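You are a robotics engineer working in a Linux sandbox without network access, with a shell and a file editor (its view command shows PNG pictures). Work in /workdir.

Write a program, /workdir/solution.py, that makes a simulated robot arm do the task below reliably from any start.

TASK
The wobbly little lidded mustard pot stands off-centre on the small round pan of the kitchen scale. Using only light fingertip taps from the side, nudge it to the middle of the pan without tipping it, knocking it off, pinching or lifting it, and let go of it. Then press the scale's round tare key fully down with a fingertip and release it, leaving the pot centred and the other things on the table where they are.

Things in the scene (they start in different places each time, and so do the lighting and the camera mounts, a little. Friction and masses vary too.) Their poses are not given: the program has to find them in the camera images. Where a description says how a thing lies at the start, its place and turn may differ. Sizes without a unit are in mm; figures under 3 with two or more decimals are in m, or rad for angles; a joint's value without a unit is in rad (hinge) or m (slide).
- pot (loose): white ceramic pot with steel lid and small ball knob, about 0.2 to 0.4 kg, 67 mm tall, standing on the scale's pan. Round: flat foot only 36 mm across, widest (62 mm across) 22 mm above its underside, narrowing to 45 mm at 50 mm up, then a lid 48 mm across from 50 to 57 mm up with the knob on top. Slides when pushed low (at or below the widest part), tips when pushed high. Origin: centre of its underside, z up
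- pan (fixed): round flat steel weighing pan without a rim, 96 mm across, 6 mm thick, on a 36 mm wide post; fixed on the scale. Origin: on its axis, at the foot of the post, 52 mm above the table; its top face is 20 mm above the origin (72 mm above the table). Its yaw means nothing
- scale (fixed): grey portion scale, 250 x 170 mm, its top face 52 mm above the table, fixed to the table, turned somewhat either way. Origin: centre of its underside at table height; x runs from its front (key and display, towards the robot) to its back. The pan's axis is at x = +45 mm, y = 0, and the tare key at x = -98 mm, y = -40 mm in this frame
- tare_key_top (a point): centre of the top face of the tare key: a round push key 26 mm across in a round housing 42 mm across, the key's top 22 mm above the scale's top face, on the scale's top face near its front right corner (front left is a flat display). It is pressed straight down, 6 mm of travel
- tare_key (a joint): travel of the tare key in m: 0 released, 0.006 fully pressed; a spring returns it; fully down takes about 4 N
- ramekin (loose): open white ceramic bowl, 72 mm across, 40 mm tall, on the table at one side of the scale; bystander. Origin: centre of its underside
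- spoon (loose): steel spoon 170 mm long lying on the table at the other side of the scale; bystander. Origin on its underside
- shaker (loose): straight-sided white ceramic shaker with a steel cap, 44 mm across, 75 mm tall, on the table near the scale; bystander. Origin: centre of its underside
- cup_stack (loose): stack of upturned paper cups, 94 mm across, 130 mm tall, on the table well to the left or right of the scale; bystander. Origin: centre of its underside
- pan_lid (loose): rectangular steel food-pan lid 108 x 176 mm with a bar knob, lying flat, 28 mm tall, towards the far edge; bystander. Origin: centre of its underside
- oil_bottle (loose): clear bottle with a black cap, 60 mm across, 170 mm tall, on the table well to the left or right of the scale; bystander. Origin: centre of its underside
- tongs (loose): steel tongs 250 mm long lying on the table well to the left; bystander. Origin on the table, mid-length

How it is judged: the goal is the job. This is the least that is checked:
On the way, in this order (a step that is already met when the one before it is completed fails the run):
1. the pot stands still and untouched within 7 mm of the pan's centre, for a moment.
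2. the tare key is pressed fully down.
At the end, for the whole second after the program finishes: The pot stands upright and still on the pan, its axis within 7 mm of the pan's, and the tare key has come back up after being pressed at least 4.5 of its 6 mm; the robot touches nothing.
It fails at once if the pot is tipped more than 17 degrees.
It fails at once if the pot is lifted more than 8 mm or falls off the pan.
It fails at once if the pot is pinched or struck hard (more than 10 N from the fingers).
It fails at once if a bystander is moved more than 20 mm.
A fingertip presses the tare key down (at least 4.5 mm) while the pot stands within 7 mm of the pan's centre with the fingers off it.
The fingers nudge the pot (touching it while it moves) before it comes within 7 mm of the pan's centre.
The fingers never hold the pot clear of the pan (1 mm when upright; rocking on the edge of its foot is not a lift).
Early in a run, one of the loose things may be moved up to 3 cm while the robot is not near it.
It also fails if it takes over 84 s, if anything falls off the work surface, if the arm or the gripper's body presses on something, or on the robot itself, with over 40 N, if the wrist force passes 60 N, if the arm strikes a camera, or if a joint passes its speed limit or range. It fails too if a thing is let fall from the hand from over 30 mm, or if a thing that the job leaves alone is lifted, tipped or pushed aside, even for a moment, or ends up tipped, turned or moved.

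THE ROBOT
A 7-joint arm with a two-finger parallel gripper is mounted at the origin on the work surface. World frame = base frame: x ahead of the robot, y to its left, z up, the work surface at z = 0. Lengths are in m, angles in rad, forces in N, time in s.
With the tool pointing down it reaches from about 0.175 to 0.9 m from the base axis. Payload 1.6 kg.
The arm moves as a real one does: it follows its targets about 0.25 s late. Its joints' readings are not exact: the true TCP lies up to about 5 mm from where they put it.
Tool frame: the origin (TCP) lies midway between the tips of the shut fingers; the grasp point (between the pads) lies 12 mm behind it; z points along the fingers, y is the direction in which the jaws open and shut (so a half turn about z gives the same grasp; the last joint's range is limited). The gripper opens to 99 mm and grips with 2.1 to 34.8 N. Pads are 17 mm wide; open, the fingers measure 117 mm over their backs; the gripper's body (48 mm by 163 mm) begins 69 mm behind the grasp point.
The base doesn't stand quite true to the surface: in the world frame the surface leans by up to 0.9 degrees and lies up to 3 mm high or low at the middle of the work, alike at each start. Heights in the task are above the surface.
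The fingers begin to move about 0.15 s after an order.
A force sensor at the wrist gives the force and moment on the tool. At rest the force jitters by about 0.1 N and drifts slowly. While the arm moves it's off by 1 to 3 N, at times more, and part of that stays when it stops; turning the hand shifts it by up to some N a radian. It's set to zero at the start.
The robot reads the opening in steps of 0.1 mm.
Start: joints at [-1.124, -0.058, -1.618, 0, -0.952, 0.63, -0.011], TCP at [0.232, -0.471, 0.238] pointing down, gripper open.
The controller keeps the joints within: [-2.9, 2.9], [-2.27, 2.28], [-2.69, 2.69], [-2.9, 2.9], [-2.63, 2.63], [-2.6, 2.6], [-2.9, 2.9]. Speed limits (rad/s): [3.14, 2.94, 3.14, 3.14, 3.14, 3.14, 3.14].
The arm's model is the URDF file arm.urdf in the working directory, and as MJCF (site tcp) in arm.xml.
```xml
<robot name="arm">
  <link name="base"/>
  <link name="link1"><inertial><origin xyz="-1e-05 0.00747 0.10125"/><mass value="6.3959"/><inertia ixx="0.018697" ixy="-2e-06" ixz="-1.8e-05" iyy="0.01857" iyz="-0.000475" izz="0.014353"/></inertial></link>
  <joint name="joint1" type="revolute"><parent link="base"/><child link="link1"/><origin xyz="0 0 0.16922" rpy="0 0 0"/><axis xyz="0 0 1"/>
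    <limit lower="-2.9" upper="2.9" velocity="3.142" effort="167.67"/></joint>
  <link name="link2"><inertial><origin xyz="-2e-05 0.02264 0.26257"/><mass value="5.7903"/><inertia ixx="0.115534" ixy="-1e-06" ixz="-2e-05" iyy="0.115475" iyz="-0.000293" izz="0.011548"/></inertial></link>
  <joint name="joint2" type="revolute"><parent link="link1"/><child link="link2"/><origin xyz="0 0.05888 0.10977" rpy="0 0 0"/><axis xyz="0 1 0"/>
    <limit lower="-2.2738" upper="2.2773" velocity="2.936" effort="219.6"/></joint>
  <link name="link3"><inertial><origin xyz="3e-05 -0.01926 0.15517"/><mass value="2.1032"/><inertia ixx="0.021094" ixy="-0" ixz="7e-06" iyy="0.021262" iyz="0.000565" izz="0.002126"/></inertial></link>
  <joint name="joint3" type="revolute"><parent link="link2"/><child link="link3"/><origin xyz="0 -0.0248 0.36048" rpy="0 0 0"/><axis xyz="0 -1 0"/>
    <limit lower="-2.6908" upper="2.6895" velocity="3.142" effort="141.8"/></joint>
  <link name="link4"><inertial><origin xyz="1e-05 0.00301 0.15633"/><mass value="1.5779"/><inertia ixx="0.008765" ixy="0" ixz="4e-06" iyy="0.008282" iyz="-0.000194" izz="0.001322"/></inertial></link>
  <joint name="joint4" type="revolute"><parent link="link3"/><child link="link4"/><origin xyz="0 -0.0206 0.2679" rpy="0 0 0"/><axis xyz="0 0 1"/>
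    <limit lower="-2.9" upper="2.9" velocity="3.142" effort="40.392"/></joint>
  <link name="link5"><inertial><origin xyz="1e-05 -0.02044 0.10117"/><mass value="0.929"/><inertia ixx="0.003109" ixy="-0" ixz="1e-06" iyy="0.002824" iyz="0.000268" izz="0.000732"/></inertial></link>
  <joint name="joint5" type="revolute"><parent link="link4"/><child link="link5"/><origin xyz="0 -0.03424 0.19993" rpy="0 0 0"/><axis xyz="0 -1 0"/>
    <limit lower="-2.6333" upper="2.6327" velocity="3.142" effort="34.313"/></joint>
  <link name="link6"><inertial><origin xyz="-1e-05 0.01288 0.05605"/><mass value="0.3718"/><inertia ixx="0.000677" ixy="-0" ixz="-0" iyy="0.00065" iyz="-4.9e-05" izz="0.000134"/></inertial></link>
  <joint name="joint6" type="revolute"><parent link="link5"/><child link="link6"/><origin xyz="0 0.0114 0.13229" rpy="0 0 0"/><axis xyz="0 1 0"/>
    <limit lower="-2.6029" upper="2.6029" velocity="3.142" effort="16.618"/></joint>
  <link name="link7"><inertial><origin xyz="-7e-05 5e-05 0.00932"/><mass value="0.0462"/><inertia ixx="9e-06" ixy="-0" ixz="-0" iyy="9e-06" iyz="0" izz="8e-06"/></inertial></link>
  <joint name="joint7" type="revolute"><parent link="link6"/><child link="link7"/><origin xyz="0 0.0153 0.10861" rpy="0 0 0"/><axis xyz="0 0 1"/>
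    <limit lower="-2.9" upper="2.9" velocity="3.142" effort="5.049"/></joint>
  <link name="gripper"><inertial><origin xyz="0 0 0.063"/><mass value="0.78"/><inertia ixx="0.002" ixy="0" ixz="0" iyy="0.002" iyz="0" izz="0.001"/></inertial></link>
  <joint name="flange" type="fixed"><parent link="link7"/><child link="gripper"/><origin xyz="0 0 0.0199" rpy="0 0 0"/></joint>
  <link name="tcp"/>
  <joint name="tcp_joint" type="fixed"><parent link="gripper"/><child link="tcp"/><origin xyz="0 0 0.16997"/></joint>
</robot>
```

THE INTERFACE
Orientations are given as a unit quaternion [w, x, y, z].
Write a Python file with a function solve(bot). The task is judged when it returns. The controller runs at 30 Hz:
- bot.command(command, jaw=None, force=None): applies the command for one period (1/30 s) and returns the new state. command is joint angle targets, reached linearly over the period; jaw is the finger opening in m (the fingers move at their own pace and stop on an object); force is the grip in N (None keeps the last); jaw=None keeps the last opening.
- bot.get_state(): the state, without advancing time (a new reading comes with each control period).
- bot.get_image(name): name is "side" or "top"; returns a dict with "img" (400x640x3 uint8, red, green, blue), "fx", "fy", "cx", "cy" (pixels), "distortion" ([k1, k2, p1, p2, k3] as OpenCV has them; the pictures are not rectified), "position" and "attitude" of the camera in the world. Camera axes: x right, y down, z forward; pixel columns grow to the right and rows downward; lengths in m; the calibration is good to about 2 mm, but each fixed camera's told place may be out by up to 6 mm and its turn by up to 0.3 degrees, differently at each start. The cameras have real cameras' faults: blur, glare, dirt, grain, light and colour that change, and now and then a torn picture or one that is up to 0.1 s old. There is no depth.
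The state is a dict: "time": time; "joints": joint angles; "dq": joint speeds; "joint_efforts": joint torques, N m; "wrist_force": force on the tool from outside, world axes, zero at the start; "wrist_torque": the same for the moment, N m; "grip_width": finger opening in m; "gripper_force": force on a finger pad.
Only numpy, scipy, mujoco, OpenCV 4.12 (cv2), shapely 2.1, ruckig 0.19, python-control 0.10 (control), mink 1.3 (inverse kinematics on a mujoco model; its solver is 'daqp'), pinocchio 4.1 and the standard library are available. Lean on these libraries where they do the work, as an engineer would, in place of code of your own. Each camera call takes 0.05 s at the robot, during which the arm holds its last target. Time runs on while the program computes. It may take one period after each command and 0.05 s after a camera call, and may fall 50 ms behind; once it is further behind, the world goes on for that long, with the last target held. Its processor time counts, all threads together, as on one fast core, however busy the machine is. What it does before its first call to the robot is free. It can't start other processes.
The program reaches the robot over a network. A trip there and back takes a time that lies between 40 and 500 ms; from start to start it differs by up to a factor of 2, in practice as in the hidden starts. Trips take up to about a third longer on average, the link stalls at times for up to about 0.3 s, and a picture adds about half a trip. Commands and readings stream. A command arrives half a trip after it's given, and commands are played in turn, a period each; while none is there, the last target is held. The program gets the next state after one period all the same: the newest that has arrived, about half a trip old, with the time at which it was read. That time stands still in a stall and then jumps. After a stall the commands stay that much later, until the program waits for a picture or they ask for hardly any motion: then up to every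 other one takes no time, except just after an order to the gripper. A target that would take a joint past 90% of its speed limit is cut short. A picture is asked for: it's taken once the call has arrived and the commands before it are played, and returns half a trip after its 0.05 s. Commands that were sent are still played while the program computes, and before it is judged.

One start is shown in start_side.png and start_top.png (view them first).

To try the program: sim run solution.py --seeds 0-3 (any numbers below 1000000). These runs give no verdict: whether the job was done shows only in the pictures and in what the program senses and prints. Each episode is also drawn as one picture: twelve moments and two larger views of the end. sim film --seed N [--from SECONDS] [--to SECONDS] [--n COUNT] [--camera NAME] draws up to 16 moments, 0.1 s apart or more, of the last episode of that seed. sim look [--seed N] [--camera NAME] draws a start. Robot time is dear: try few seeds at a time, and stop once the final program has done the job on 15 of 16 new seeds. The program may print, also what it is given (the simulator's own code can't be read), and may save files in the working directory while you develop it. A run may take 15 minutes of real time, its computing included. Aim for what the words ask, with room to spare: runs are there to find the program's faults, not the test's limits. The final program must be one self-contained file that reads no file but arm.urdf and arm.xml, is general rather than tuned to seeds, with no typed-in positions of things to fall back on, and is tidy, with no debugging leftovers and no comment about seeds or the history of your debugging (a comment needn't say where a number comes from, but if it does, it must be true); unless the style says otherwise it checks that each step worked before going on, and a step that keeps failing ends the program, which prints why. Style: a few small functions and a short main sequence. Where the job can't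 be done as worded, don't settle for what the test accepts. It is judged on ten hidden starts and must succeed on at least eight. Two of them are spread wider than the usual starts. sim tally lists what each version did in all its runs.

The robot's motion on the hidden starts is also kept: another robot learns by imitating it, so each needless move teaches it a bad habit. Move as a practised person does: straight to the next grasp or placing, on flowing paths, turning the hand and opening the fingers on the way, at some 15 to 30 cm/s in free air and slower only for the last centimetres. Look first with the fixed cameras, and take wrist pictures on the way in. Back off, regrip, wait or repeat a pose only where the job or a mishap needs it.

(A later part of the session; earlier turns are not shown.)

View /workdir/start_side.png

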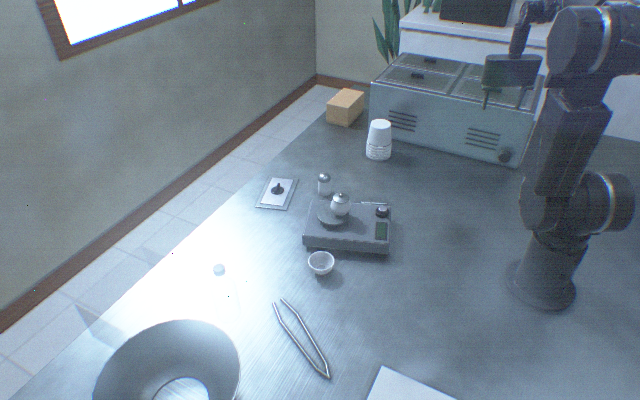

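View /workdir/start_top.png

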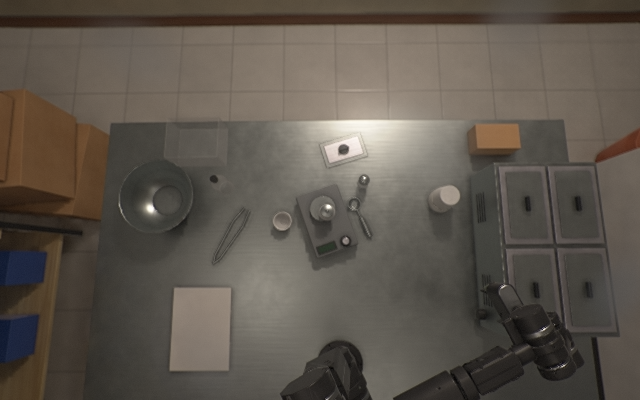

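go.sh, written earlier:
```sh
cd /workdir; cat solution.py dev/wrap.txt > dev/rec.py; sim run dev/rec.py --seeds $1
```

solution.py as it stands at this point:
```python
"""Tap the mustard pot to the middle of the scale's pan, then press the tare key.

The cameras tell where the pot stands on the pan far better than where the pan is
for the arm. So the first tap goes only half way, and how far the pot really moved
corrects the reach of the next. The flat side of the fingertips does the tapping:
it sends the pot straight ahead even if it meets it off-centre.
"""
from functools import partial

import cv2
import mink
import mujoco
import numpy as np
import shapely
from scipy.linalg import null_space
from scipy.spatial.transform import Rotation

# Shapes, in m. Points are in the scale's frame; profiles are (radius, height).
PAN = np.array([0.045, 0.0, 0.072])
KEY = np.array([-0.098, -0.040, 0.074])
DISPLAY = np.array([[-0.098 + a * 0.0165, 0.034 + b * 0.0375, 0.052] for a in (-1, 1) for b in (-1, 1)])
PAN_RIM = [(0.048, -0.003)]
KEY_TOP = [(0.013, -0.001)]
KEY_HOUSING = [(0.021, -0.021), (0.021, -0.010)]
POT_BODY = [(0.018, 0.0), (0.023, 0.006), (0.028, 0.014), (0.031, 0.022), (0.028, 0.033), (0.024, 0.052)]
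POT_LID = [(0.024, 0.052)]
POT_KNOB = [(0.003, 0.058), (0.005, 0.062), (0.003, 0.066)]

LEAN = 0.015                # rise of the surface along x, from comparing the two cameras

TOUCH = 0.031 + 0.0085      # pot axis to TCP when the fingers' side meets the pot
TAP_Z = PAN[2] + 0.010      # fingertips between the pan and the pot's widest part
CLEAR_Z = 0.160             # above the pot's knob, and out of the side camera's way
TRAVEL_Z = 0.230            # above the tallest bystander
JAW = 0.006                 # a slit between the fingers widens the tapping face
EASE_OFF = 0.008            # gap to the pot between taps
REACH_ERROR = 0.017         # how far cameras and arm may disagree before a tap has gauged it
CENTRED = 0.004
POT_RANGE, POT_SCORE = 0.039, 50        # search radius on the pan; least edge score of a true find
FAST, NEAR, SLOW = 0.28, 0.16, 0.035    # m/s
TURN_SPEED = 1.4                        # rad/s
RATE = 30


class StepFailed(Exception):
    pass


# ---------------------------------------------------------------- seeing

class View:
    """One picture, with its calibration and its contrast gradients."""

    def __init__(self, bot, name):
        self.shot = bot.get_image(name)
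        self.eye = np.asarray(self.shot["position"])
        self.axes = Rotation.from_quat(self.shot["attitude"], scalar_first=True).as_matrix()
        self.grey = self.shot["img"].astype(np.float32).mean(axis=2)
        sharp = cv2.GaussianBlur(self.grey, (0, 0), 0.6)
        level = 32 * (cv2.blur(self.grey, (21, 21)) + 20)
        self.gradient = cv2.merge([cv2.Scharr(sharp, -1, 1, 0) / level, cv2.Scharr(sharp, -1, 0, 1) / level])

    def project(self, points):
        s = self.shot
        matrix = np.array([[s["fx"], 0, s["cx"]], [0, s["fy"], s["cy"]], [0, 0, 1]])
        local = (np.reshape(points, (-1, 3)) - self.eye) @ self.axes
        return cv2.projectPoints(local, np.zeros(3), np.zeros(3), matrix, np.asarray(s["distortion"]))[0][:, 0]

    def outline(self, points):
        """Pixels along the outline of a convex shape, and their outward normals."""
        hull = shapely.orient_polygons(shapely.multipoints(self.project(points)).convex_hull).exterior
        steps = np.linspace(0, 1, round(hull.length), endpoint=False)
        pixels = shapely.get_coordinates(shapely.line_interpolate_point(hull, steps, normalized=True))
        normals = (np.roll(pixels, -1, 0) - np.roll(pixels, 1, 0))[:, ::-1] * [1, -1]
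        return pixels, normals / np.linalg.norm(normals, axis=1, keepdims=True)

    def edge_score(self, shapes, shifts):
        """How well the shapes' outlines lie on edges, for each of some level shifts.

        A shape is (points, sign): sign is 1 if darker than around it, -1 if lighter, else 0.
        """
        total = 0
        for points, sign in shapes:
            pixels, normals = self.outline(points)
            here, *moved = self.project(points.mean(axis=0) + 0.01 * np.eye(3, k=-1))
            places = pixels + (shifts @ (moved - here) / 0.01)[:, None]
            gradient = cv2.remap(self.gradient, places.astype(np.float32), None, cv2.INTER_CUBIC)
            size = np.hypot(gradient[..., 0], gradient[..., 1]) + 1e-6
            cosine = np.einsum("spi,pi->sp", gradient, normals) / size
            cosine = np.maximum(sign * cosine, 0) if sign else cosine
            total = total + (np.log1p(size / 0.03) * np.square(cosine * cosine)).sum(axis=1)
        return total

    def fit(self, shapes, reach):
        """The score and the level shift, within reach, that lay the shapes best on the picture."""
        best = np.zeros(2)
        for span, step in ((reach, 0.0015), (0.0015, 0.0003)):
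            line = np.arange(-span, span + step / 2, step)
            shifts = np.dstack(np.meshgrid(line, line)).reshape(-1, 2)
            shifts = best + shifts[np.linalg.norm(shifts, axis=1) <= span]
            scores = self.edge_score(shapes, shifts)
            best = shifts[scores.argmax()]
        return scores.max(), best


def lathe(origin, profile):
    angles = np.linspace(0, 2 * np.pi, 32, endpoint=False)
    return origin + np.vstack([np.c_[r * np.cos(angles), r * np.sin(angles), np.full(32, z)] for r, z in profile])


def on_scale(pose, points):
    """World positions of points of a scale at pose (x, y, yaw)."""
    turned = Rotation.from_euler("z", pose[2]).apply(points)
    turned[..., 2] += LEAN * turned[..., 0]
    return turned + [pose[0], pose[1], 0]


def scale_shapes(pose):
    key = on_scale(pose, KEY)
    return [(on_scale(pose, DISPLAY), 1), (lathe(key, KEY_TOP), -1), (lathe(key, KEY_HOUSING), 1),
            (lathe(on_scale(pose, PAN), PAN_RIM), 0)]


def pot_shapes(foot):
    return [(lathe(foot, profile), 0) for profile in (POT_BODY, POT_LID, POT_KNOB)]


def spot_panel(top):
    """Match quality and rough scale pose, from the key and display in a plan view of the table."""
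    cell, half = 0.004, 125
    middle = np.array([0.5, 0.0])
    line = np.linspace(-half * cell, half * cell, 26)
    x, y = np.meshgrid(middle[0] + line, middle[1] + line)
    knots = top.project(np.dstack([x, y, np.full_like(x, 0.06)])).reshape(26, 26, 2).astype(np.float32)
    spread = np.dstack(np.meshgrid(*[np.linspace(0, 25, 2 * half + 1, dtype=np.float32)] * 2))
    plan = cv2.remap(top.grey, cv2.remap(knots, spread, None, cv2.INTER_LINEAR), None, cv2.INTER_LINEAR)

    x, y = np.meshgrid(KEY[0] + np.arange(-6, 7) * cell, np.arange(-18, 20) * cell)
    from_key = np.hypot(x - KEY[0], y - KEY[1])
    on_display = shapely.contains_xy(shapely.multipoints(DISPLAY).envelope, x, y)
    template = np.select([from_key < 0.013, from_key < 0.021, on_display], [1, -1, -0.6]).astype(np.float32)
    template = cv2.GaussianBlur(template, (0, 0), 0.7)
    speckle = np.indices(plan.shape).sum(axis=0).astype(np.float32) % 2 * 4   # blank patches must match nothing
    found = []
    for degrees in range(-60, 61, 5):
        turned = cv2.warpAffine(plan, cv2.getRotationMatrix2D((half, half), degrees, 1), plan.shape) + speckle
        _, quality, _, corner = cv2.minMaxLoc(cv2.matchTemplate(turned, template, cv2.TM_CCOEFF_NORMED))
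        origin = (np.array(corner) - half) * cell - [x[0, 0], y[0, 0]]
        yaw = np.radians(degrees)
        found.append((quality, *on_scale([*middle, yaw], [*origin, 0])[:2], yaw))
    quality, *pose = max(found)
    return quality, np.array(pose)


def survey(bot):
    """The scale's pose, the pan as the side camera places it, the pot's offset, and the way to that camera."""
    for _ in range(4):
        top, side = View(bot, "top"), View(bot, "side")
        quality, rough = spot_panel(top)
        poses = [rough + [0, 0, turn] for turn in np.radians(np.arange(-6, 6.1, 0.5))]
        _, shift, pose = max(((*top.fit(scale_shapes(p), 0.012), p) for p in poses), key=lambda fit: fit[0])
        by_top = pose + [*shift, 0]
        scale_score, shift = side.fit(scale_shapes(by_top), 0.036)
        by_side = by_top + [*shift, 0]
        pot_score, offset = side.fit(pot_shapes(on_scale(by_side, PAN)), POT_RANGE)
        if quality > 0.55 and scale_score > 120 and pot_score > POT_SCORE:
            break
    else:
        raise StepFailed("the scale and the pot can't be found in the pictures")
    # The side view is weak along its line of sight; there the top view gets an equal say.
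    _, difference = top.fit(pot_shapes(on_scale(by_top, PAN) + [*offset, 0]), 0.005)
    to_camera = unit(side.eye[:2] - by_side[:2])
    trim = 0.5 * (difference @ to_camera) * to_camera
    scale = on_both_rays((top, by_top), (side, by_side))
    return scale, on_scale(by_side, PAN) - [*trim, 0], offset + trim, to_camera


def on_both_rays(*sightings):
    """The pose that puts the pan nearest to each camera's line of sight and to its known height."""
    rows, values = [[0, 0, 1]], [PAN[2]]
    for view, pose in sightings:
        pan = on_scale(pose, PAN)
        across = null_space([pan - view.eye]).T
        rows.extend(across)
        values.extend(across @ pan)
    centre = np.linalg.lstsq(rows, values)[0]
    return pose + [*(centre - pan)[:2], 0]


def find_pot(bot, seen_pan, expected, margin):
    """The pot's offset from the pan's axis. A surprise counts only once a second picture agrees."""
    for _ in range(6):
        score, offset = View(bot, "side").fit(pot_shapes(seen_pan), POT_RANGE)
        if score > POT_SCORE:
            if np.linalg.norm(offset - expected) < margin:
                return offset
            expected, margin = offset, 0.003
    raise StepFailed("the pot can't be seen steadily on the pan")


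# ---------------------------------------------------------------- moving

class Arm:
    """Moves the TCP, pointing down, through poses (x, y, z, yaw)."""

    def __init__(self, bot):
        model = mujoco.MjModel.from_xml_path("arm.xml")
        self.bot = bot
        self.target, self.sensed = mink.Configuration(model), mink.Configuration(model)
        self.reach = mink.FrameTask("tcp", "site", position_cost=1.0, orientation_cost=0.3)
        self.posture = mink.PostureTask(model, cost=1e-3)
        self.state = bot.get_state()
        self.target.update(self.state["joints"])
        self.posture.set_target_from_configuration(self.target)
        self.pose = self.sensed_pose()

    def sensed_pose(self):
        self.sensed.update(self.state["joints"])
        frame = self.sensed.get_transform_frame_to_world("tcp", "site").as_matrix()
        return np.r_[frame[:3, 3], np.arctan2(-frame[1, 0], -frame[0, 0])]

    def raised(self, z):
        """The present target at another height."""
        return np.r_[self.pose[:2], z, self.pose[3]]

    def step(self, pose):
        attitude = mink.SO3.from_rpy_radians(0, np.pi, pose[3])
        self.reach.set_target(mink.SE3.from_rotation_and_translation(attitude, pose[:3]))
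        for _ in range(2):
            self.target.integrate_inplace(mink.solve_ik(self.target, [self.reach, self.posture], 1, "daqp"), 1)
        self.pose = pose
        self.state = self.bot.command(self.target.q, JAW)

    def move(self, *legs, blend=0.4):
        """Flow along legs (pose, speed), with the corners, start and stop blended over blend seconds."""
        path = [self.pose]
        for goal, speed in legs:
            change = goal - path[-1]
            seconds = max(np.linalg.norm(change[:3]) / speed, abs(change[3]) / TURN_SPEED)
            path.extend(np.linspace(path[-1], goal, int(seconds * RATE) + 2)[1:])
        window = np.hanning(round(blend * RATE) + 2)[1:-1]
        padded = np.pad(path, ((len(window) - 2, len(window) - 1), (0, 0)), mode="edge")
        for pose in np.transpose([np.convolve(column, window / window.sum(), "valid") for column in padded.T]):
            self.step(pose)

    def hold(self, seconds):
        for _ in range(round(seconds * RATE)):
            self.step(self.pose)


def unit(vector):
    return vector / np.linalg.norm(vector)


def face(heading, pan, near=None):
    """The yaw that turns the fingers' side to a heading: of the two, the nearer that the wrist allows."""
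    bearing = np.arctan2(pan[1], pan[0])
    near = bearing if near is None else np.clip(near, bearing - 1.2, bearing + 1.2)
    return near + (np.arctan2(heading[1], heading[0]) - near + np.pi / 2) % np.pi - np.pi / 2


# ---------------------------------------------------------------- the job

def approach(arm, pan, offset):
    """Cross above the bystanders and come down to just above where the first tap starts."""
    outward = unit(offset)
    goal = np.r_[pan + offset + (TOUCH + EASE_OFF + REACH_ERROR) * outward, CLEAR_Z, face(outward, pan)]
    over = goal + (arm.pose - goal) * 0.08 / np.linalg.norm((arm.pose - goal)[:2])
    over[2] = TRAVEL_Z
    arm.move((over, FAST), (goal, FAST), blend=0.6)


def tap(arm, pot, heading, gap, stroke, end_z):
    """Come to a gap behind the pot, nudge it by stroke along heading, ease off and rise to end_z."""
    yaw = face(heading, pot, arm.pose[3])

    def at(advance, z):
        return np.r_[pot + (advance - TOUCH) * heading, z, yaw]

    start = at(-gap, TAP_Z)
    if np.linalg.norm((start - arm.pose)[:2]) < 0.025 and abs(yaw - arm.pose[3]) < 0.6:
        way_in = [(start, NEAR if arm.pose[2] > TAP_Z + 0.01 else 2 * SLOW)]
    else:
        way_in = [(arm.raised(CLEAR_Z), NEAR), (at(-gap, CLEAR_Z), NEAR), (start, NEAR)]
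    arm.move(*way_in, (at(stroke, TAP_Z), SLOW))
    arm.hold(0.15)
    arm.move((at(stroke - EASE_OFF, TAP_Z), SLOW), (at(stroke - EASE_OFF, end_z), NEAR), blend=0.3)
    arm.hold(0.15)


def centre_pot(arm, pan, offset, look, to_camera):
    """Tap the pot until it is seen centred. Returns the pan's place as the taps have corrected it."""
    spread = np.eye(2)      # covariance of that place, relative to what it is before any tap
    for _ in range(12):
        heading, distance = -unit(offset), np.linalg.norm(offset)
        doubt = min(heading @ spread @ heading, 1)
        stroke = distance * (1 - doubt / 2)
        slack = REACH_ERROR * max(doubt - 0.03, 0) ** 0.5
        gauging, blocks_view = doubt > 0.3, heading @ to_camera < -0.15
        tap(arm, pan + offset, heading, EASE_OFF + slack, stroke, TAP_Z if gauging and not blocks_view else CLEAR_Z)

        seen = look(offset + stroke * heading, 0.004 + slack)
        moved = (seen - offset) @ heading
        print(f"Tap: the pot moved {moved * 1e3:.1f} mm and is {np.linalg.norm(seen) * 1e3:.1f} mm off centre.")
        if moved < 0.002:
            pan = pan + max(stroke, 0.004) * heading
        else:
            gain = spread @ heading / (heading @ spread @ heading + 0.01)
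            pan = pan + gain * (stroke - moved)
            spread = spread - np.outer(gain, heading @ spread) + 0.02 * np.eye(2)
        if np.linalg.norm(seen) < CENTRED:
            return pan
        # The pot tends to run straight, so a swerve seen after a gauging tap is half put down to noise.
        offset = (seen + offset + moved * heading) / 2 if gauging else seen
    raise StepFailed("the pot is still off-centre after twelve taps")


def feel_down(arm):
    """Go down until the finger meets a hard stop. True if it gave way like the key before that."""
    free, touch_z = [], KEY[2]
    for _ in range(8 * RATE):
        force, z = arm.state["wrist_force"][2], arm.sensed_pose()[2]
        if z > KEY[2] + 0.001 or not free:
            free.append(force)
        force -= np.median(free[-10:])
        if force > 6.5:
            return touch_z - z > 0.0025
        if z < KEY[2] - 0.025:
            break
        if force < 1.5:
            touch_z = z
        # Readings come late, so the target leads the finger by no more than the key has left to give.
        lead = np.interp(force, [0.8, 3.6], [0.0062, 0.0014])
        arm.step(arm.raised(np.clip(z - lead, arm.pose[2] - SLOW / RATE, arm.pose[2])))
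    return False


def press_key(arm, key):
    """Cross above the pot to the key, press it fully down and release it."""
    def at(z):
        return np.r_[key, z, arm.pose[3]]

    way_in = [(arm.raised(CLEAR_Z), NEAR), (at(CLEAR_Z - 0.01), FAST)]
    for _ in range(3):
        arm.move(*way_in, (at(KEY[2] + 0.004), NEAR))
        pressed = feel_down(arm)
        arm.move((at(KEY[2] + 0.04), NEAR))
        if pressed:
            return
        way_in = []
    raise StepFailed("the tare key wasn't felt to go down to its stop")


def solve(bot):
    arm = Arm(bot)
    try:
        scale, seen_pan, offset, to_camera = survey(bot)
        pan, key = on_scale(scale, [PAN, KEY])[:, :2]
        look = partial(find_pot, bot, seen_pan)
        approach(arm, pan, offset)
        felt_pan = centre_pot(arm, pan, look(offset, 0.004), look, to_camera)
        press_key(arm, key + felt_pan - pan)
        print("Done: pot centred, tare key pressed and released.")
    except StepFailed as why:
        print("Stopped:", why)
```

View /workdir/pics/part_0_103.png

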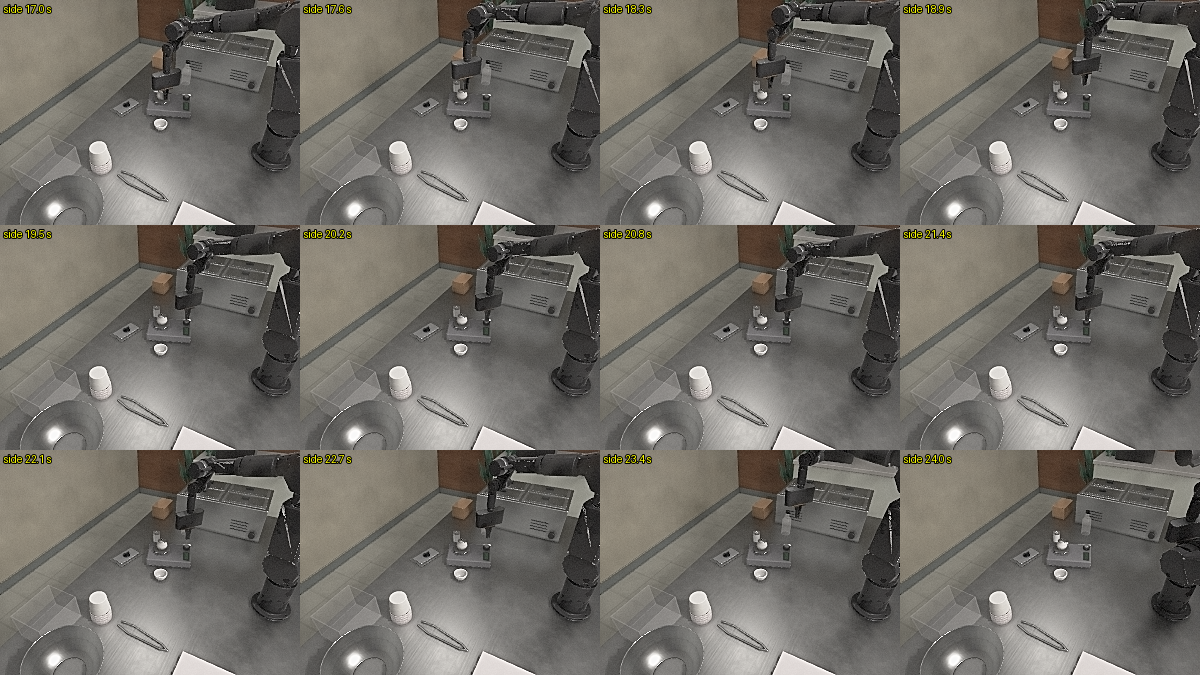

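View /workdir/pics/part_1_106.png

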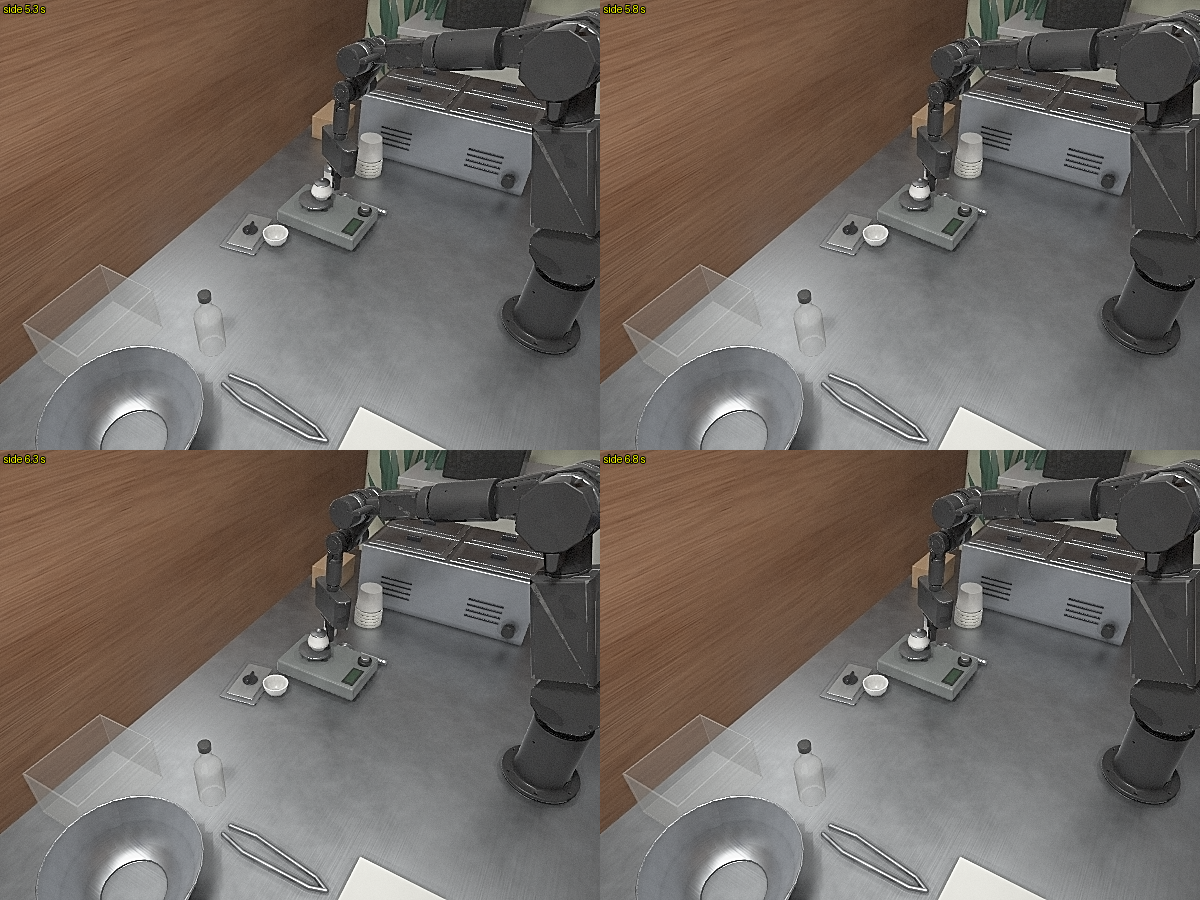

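```bash
cd /workdir; cat > dev/reg.py <<'E'
import sys,pickle,glob,io,contextlib,os; sys.path[:0]=['.','dev']
import numpy as np, mujoco, solution as S
np.set_printoptions(suppress=True,linewidth=200,precision=2,floatmode='fixed')
m=mujoco.MjModel.from_xml_path('arm.xml'); d=mujoco.MjData(m)
def fk(q): d.qpos[:]=q; mujoco.mj_kinematics(m,d); return d.site_xpos[0].copy(),d.site_xmat[0].reshape(3,3)[:2,0].copy()
class B:
    def __init__(s,*I): s.I={n:im for n,im,_ in I}
    def get_image(s,n): return s.I[n]
A=[];y=[];K=[]
for f in sorted(glob.glob('data/run_*')):
    L,I,P=pickle.load(open(f,'rb')); b=B(*I[:2]); top,side=S.View(b,'top'),S.View(b,'side')
    sc,sp,o0,u=S.survey(b); pan=S.on_scale(sc,S.PAN)[:2]; pt=S.on_scale(sc+[*top.fit(S.scale_shapes(sc),.035)[1],0],S.PAN)[:2]
    o=S.View(B(I[-1]),'side').fit(S.pot_shapes(sp),.039)[1]
    X=[fk(q) for q,_ in L]; X=[(p,h) for p,h in X if p[2]<.0825 and np.linalg.norm(p[:2]-pan)<.1]; p,h=X[-1]; h=h*np.sign(h@(pan-p[:2]))
    tip=max((q[:2] for q,g in X if abs(g@h)>.9999),key=lambda q:q@h)
    e=((pan+o)-(tip+S.TOUCH*h))@h; dd=sp[:2]-pt; v=np.array([-u[1],u[0]])
    A.append([*h,1,(dd@u)*(u@h)*1e3,(dd@v)*(v@h)*1e3]); y.append(e*1e3); print(f[9:15],h,round(e*1e3,1),dd*1e3)
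    z=min((fk(s['joints'])[0] for _,s in L),key=lambda p:p[2]); K.append(z)
A=np.array(A);y=np.array(y); print('rms',y.std())
for c in([0,1],[0,1,2],[0,1,2,3,4]):
    w=np.linalg.lstsq(A[:,c],y)[0]; r=y-A[:,c]@w; s=np.sqrt(r@r/(len(y)-len(c))); print(w,'+-',s*np.sqrt(np.diag(np.linalg.inv(A[:,c].T@A[:,c]))),round(s,2))
K=np.array(K); print(np.linalg.lstsq(np.c_[K[:,0]-.5,K[:,1],K[:,0]*0+1],K[:,2]-.068)[0]*1e3)
E
python dev/reg.py
```

```text
320965 [-0.09 -1.00] -1.8 [2.22 5.94]
324015 [-0.87  0.50] 7.2 [ 2.26 -7.25]
325037 [0.80 0.60] 0.5 [1.19 8.36]
327376 [0.97 0.24] 2.7 [-0.59 12.53]
330214 [-0.98 -0.20] -6.4 [-13.17  -9.53]
331373 [0.62 0.79] 0.7 [ 4.48 -0.11]
333707 [-1.00 -0.05] -7.8 [ -4.14 -13.03]
334054 [0.96 0.28] 2.7 [1.07 2.27]
334335 [-0.29 -0.96] -11.6 [-8.77 16.15]
335393 [1.00 0.06] 10.9 [-0.16  8.32]
339244 [-0.66  0.75] -4.9 [ 2.46 -7.06]
341723 [-0.39 -0.92] -5.8 [-9.26  8.23]
348412 [0.65 0.76] 0.6 [ 1.49 -0.97]
351131 [ 0.33 -0.94] 3.1 [ 1.84 14.12]
356006 [-0.83  0.56] -5.8 [-4.85 -2.34]
357768 [-0.74  0.67] 0.9 [1.02 0.64]
361195 [-0.20  0.98] -1.7 [2.80 2.12]
rms 5.502679642370953
[4.26 1.68] +- [1.57 1.68] 4.73
[ 4.16  1.97 -1.06] +- [1.59 1.73 1.18] 4.76
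[ 3.73  1.64  0.03  0.11 -0.26] +- [1.80 2.52 2.50 0.44 0.33] 5.01
[ 6.53 -8.95 -4.38]
```

```bash
cd /workdir; python - <<'E'
s=open('solution.py').read()
s=s.replace("CLEAR_Z = 0.160","CLEAR_Z = 0.180").replace("TAP_Z = PAN[2] + 0.010","TAP_Z = PAN[2] + 0.008").replace("bearing - 1.2, bearing + 1.2","bearing - 0.8, bearing + 0.8").replace("(at(CLEAR_Z - 0.01), FAST)","(at(CLEAR_Z - 0.03), FAST)")
s=s.replace("def face(heading, pan, near=None)","def face(heading, place, near=None)").replace("np.arctan2(pan[1], pan[0])","np.arctan2(place[1], place[0])")
s=s.replace("it sends the pot straight ahead even if it meets it off-centre.","it sends the pot straight ahead even if it meets it a little off-centre.")
s=s.replace('''        """Flow along legs''','''        """Flow along legs''').replace('''    """The present target at another height."""''','''    """The present target at another height."""''').replace("def raised(","def at_height(").replace("arm.raised(","arm.at_height(")
open('solution.py','w').write(s)
s=open('dev/wrap.txt').read()
s=s.replace("a.raised(","a.at_height(").replace("-.38,.25,a.pose[3]]","-.38,.25,np.clip(a.pose[3]-.9,-2,.5)]")
open('dev/wrap.txt','w').write(s)
E
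python dev/fake.py | head -2; bash dev/go.sh 200-207 | grep -v -e drawn -e printed; python dev/an.py 8
```

View /tmp/a.png

```text
taps,err,ik,qd,q7,step,r
 [4.   3.83 0.02 1.43 1.67 1.17 0.8 ] [1.97 1.08 0.   0.68 0.8  1.15 0.65] [ 0  7 49  3  1]
seed 200: ran (20.02 s, 0.28 s of it while the program computed)
  peaks (forces smoothed over 0.04 s; joint_speed as a share of its limit): {'wrist_N': 12.66, 'joint_speed': 0.3}
    [7.4] Tap: the pot moved 10.4 mm and is 6.5 mm off centre.
    [10.0] Tap: the pot moved 4.6 mm and is 1.9 mm off centre.
    [14.4] Done: pot centred, tare key pressed and released.
    key bottom 61.5 travel from 0.7N 6.5 pictures 5
    log 351654
seed 201: ran (20.03 s, 0.39 s of it while the program computed)
  peaks (forces smoothed over 0.04 s; joint_speed as a share of its limit): {'wrist_N': 11.36, 'joint_speed': 0.25}
    [7.8] Tap: the pot moved 4.2 mm and is 20.2 mm off centre.
    [10.7] Tap: the pot moved 19.6 mm and is 1.9 mm off centre.
    [14.9] Done: pot centred, tare key pressed and released.
    key bottom 63.4 travel from 0.7N 6.6 pictures 5
    log 344338
seed 202: ran (19.6 s, 0.23 s of it while the program computed)
  peaks (forces smoothed over 0.04 s; joint_speed as a share of its limit): {'wrist_N': 11.87, 'joint_speed': 0.25}
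    [7.6] Tap: the pot moved 11.3 mm and is 8.7 mm off centre.
    [10.8] Tap: the pot moved 8.6 mm and is 1.3 mm off centre.
    [14.7] Done: pot centred, tare key pressed and released.
    key bottom 63.8 travel from 0.7N 6.7 pictures 5
    log 343253
seed 203: ran (19.99 s, 0.24 s of it while the program computed)
  peaks (forces smoothed over 0.04 s; joint_speed as a share of its limit): {'wrist_N': 10.7, 'joint_speed': 0.25}
    [7.7] Tap: the pot moved 14.6 mm and is 9.5 mm off centre.
    [10.5] Tap: the pot moved 8.7 mm and is 2.3 mm off centre.
    [14.7] Done: pot centred, tare key pressed and released.
    key bottom 63.3 travel from 0.7N 6.2 pictures 5
    log 363354
seed 204: ran (20.15 s, 0.18 s of it while the program computed)
  peaks (forces smoothed over 0.04 s; joint_speed as a share of its limit): {'wrist_N': 10.42, 'joint_speed': 0.27}
    [7.5] Tap: the pot moved 10.6 mm and is 13.5 mm off centre.
    [10.3] Tap: the pot moved 12.1 mm and is 3.1 mm off centre.
    [14.5] Done: pot centred, tare key pressed and released.
    key bottom 62.2 travel from 0.7N 6.1 pictures 5
    log 328903
seed 205: ran (19.08 s, 0.2 s of it while the program computed)
  peaks (forces smoothed over 0.04 s; joint_speed as a share of its limit): {'wrist_N': 10.84, 'joint_speed': 0.25}
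    [7.1] Tap: the pot moved 16.4 mm and is 6.6 mm off centre.
    [9.8] Tap: the pot moved 6.2 mm and is 1.5 mm off centre.
    [13.8] Done: pot centred, tare key pressed and released.
    key bottom 63.5 travel from 0.7N 6.8 pictures 5
    log 354707
seed 206: ran (20.29 s, 0.19 s of it while the program computed)
  peaks (forces smoothed over 0.04 s; joint_speed as a share of its limit): {'wrist_N': 12.52, 'joint_speed': 0.24}
    [7.9] Tap: the pot moved 10.8 mm and is 11.9 mm off centre.
    [11.2] Tap: the pot moved 13.1 mm and is 1.3 mm off centre.
    [15.1] Done: pot centred, tare key pressed and released.
    key bottom 64.3 travel from 0.7N 6.2 pictures 5
    log 338196
seed 207: ran (19.12 s, 0.15 s of it while the program computed)
  peaks (forces smoothed over 0.04 s; joint_speed as a share of its limit): {'wrist_N': 10.2, 'joint_speed': 0.24}
    [7.2] Tap: the pot moved 12.1 mm and is 11.9 mm off centre.
    [10.0] Tap: the pot moved 11.8 mm and is 2.4 mm off centre.
    [14.1] Done: pot centred, tare key pressed and released.
    key bottom 64.8 travel from 0.7N 6.4 pictures 5
    log 356593
8 run
```

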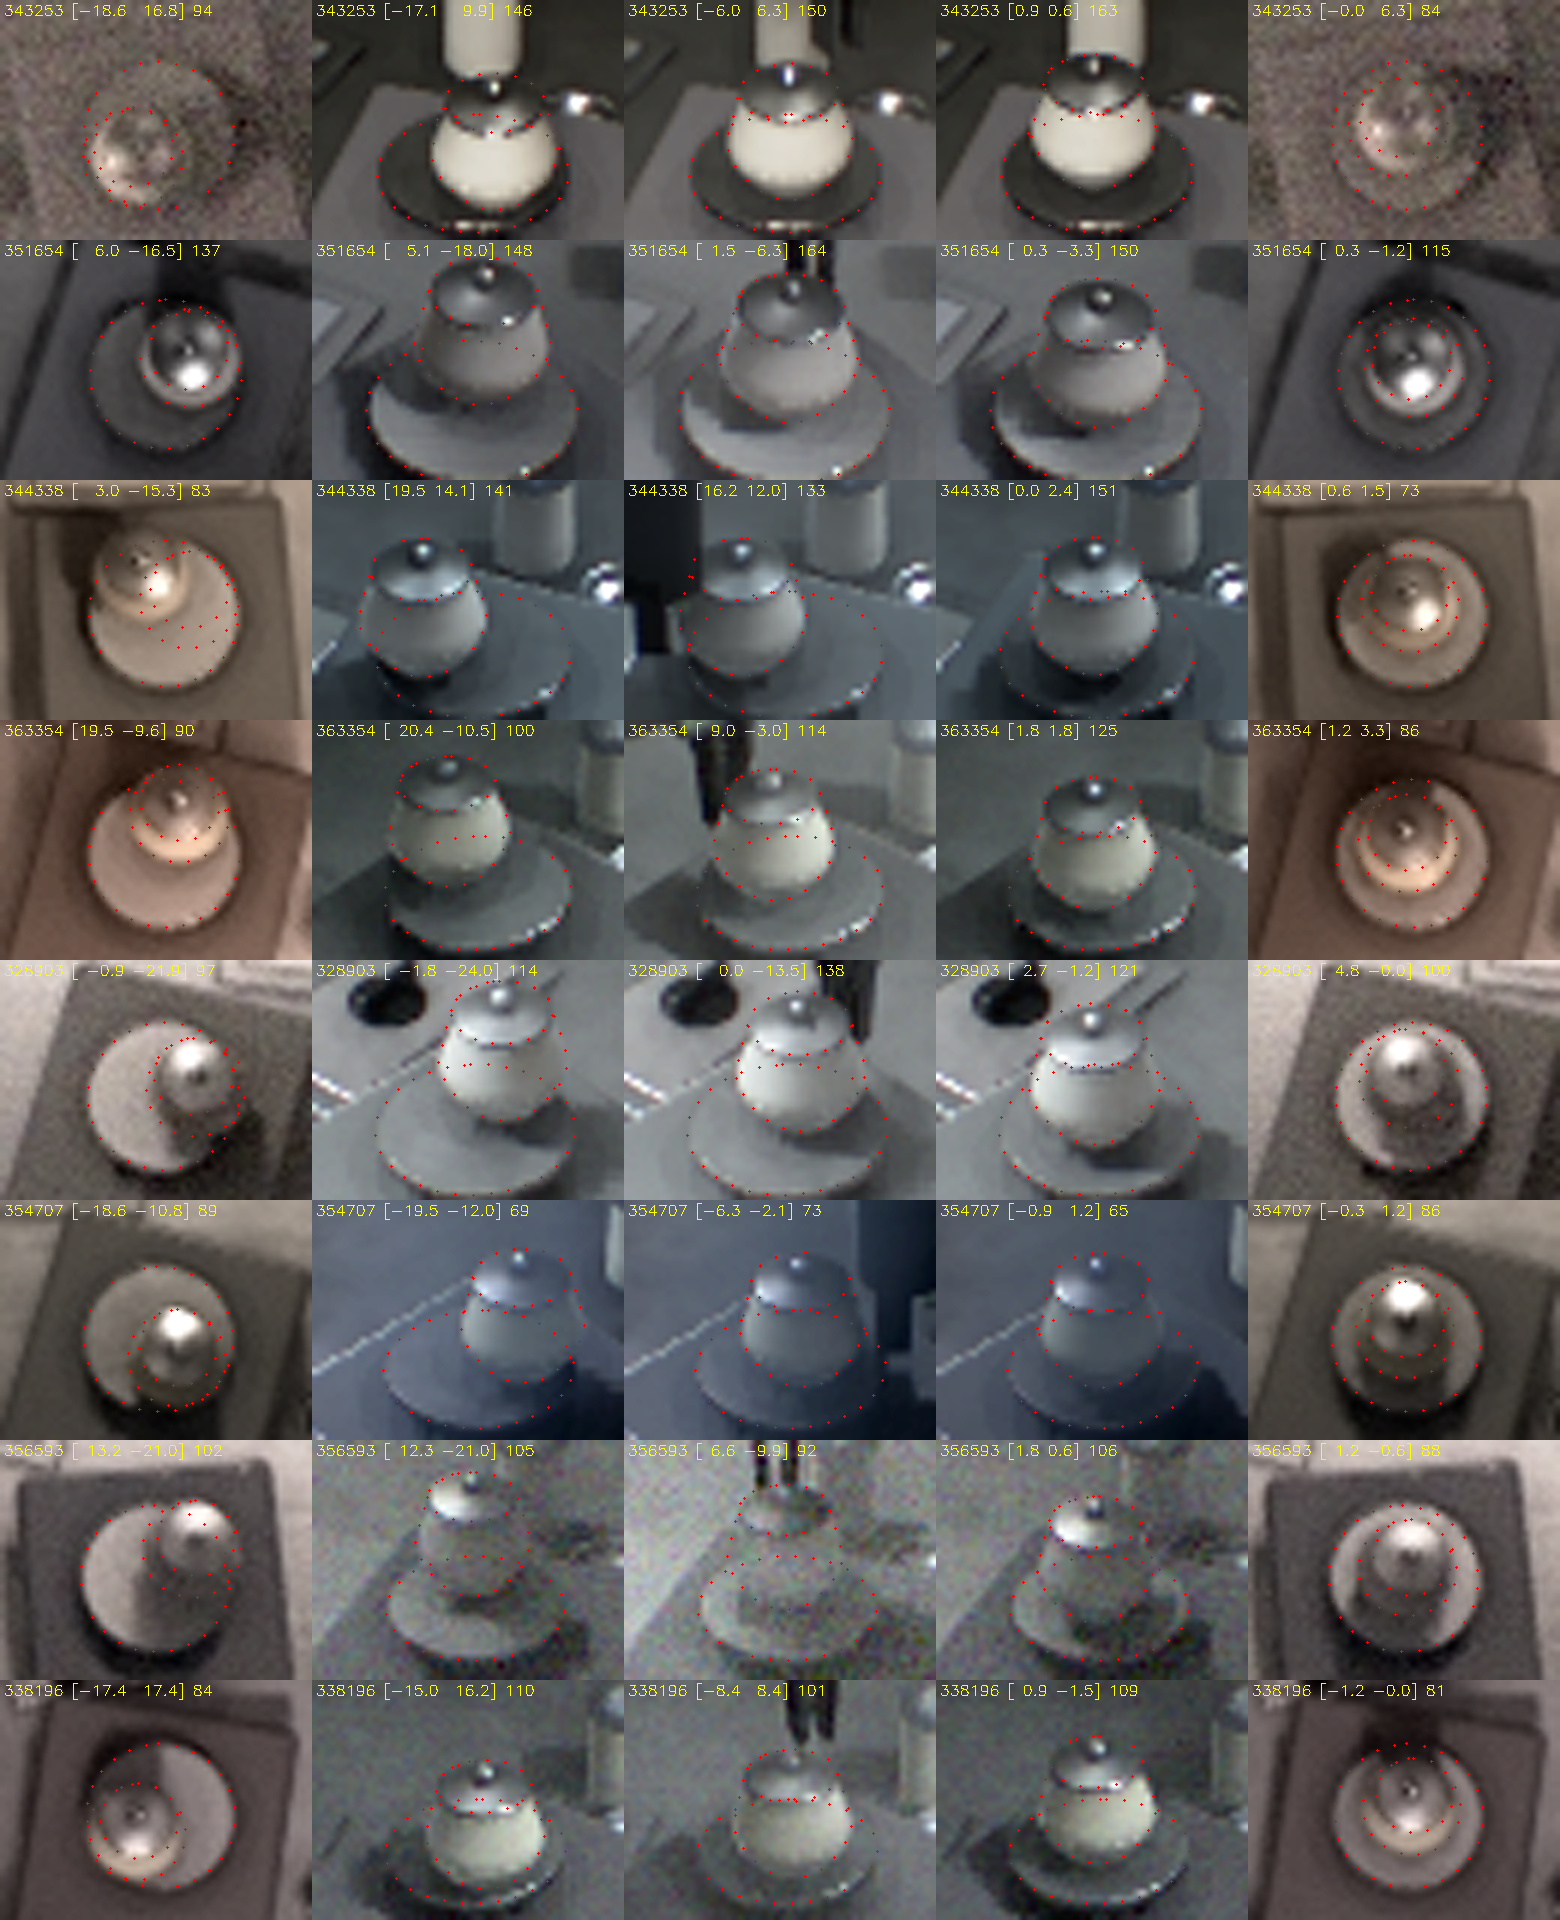

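```bash
cd /workdir; cat > dev/one.py <<'E'
import sys,pickle,glob,io,contextlib,os; sys.path[:0]=['.','dev']
import numpy as np, cv2, solution as S
np.set_printoptions(suppress=True,linewidth=200,precision=1,floatmode='fixed')
class B:
    def __init__(s,*I): s.I={n:im for n,im,_ in I}
    def get_image(s,n): return s.I[n]
for f in sorted(glob.glob('data/run_*')):
    L,I,P=pickle.load(open(f,'rb')); b=B(*I[:2]); top,side=S.View(b,'top'),S.View(b,'side')
    sc,sp,o,u=S.survey(b); q=S.spot_panel(top)[0]
    ys=np.radians(np.arange(-3,3.1,.25)); r={}
    for n,v in(('top',top),('side',side)):
        p=sc+[*v.fit(S.scale_shapes(sc),.035)[1],0]; s=[v.fit(S.scale_shapes(p+[0,0,y]),.006)[0] for y in ys]; r[n]=(p,np.degrees(ys[np.argmax(s)]),max(s))
    ps=S.on_scale(r['side'][0],S.PAN); s,o=side.fit(S.pot_shapes(ps),.039); s2,d=top.fit(S.pot_shapes(S.on_scale(r['top'][0],S.PAN)+[*o,0]),.009)
    print(f[9:15],round(q,2),'yaw',r['top'][1].round(2),r['side'][1].round(2),'score',round(r['top'][2]),round(r['side'][2]),round(s),'top-side along',round(d@u*1e3,1))
    if '343253' in f:
        T=[]
        for x,p in((I[0],r['top'][0]),(I[-2],r['top'][0]),(I[1],r['side'][0]),(I[-1],r['side'][0])):
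            v=S.View(B(x),x[0]); a,w=v.project(S.on_scale(p,[-.02,0,.07]))[0].astype(int); im=cv2.GaussianBlur(x[1]['img'],(0,0),.7 if x[0]=='top' else .1); im=cv2.resize(im[w-42:w+42,a-48:a+48,::-1],None,fx=9,fy=9,interpolation=cv2.INTER_CUBIC); im=cv2.normalize(im,None,0,255,cv2.NORM_MINMAX)
            for pts,_ in S.scale_shapes(p):
                for k in v.outline(pts)[0][::3]: cv2.circle(im,tuple(((k-[a-48,w-42]+.5)*9).astype(int)),2,(0,0,255),-1)
            T.append(im)
        cv2.imwrite('/tmp/a.png',np.vstack([np.hstack(T[:2]),np.hstack(T[2:])]))
E
python dev/one.py
```

View /tmp/a.png

```text
320965 0.85 yaw 0.25 -0.5 score 317 287 127 top-side along -1.4
324015 0.9 yaw -0.25 -0.25 score 307 264 147 top-side along -1.1
325037 0.87 yaw 0.25 0.5 score 304 282 124 top-side along 1.1
327376 0.84 yaw 0.25 1.0 score 365 251 128 top-side along 3.7
328903 0.84 yaw 0.25 -0.25 score 333 339 114 top-side along 3.4
330214 0.86 yaw 0.0 0.25 score 306 335 118 top-side along -0.7
331373 0.92 yaw 0.25 0.25 score 325 253 161 top-side along 1.4
333707 0.86 yaw 0.0 -0.75 score 309 285 138 top-side along -1.6
334054 0.88 yaw 0.0 0.75 score 327 281 144 top-side along 1.1
334335 0.87 yaw 0.0 1.0 score 311 240 136 top-side along 1.5
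335393 0.86 yaw 0.25 -0.75 score 309 274 145 top-side along 1.0
338196 0.93 yaw 0.0 -0.25 score 328 254 110 top-side along 4.8
339244 0.85 yaw 0.0 -0.75 score 304 232 109 top-side along 4.9
341723 0.91 yaw 0.0 0.0 score 334 259 124 top-side along 1.8
343253 0.89 yaw -0.25 0.25 score 302 281 146 top-side along 7.1
344338 0.91 yaw 0.25 0.0 score 351 294 140 top-side along 7.8
348412 0.89 yaw -0.25 -0.25 score 312 259 112 top-side along 3.7
351131 0.83 yaw 0.25 0.0 score 316 295 116 top-side along 0.9
351654 0.8 yaw 0.0 -1.0 score 316 386 147 top-side along 1.9
354707 0.89 yaw -0.25 -1.25 score 301 267 69 top-side along 1.0
356006 0.91 yaw 0.25 0.25 score 351 291 144 top-side along -1.8
356593 0.86 yaw 0.0 -0.75 score 288 274 105 top-side along -1.3
357768 0.93 yaw 0.0 -0.25 score 348 340 93 top-side along -1.3
361195 0.8 yaw 0.0 -0.5 score 318 277 110 top-side along 2.6
363354 0.92 yaw 0.0 -1.0 score 330 283 100 top-side along 2.7
```

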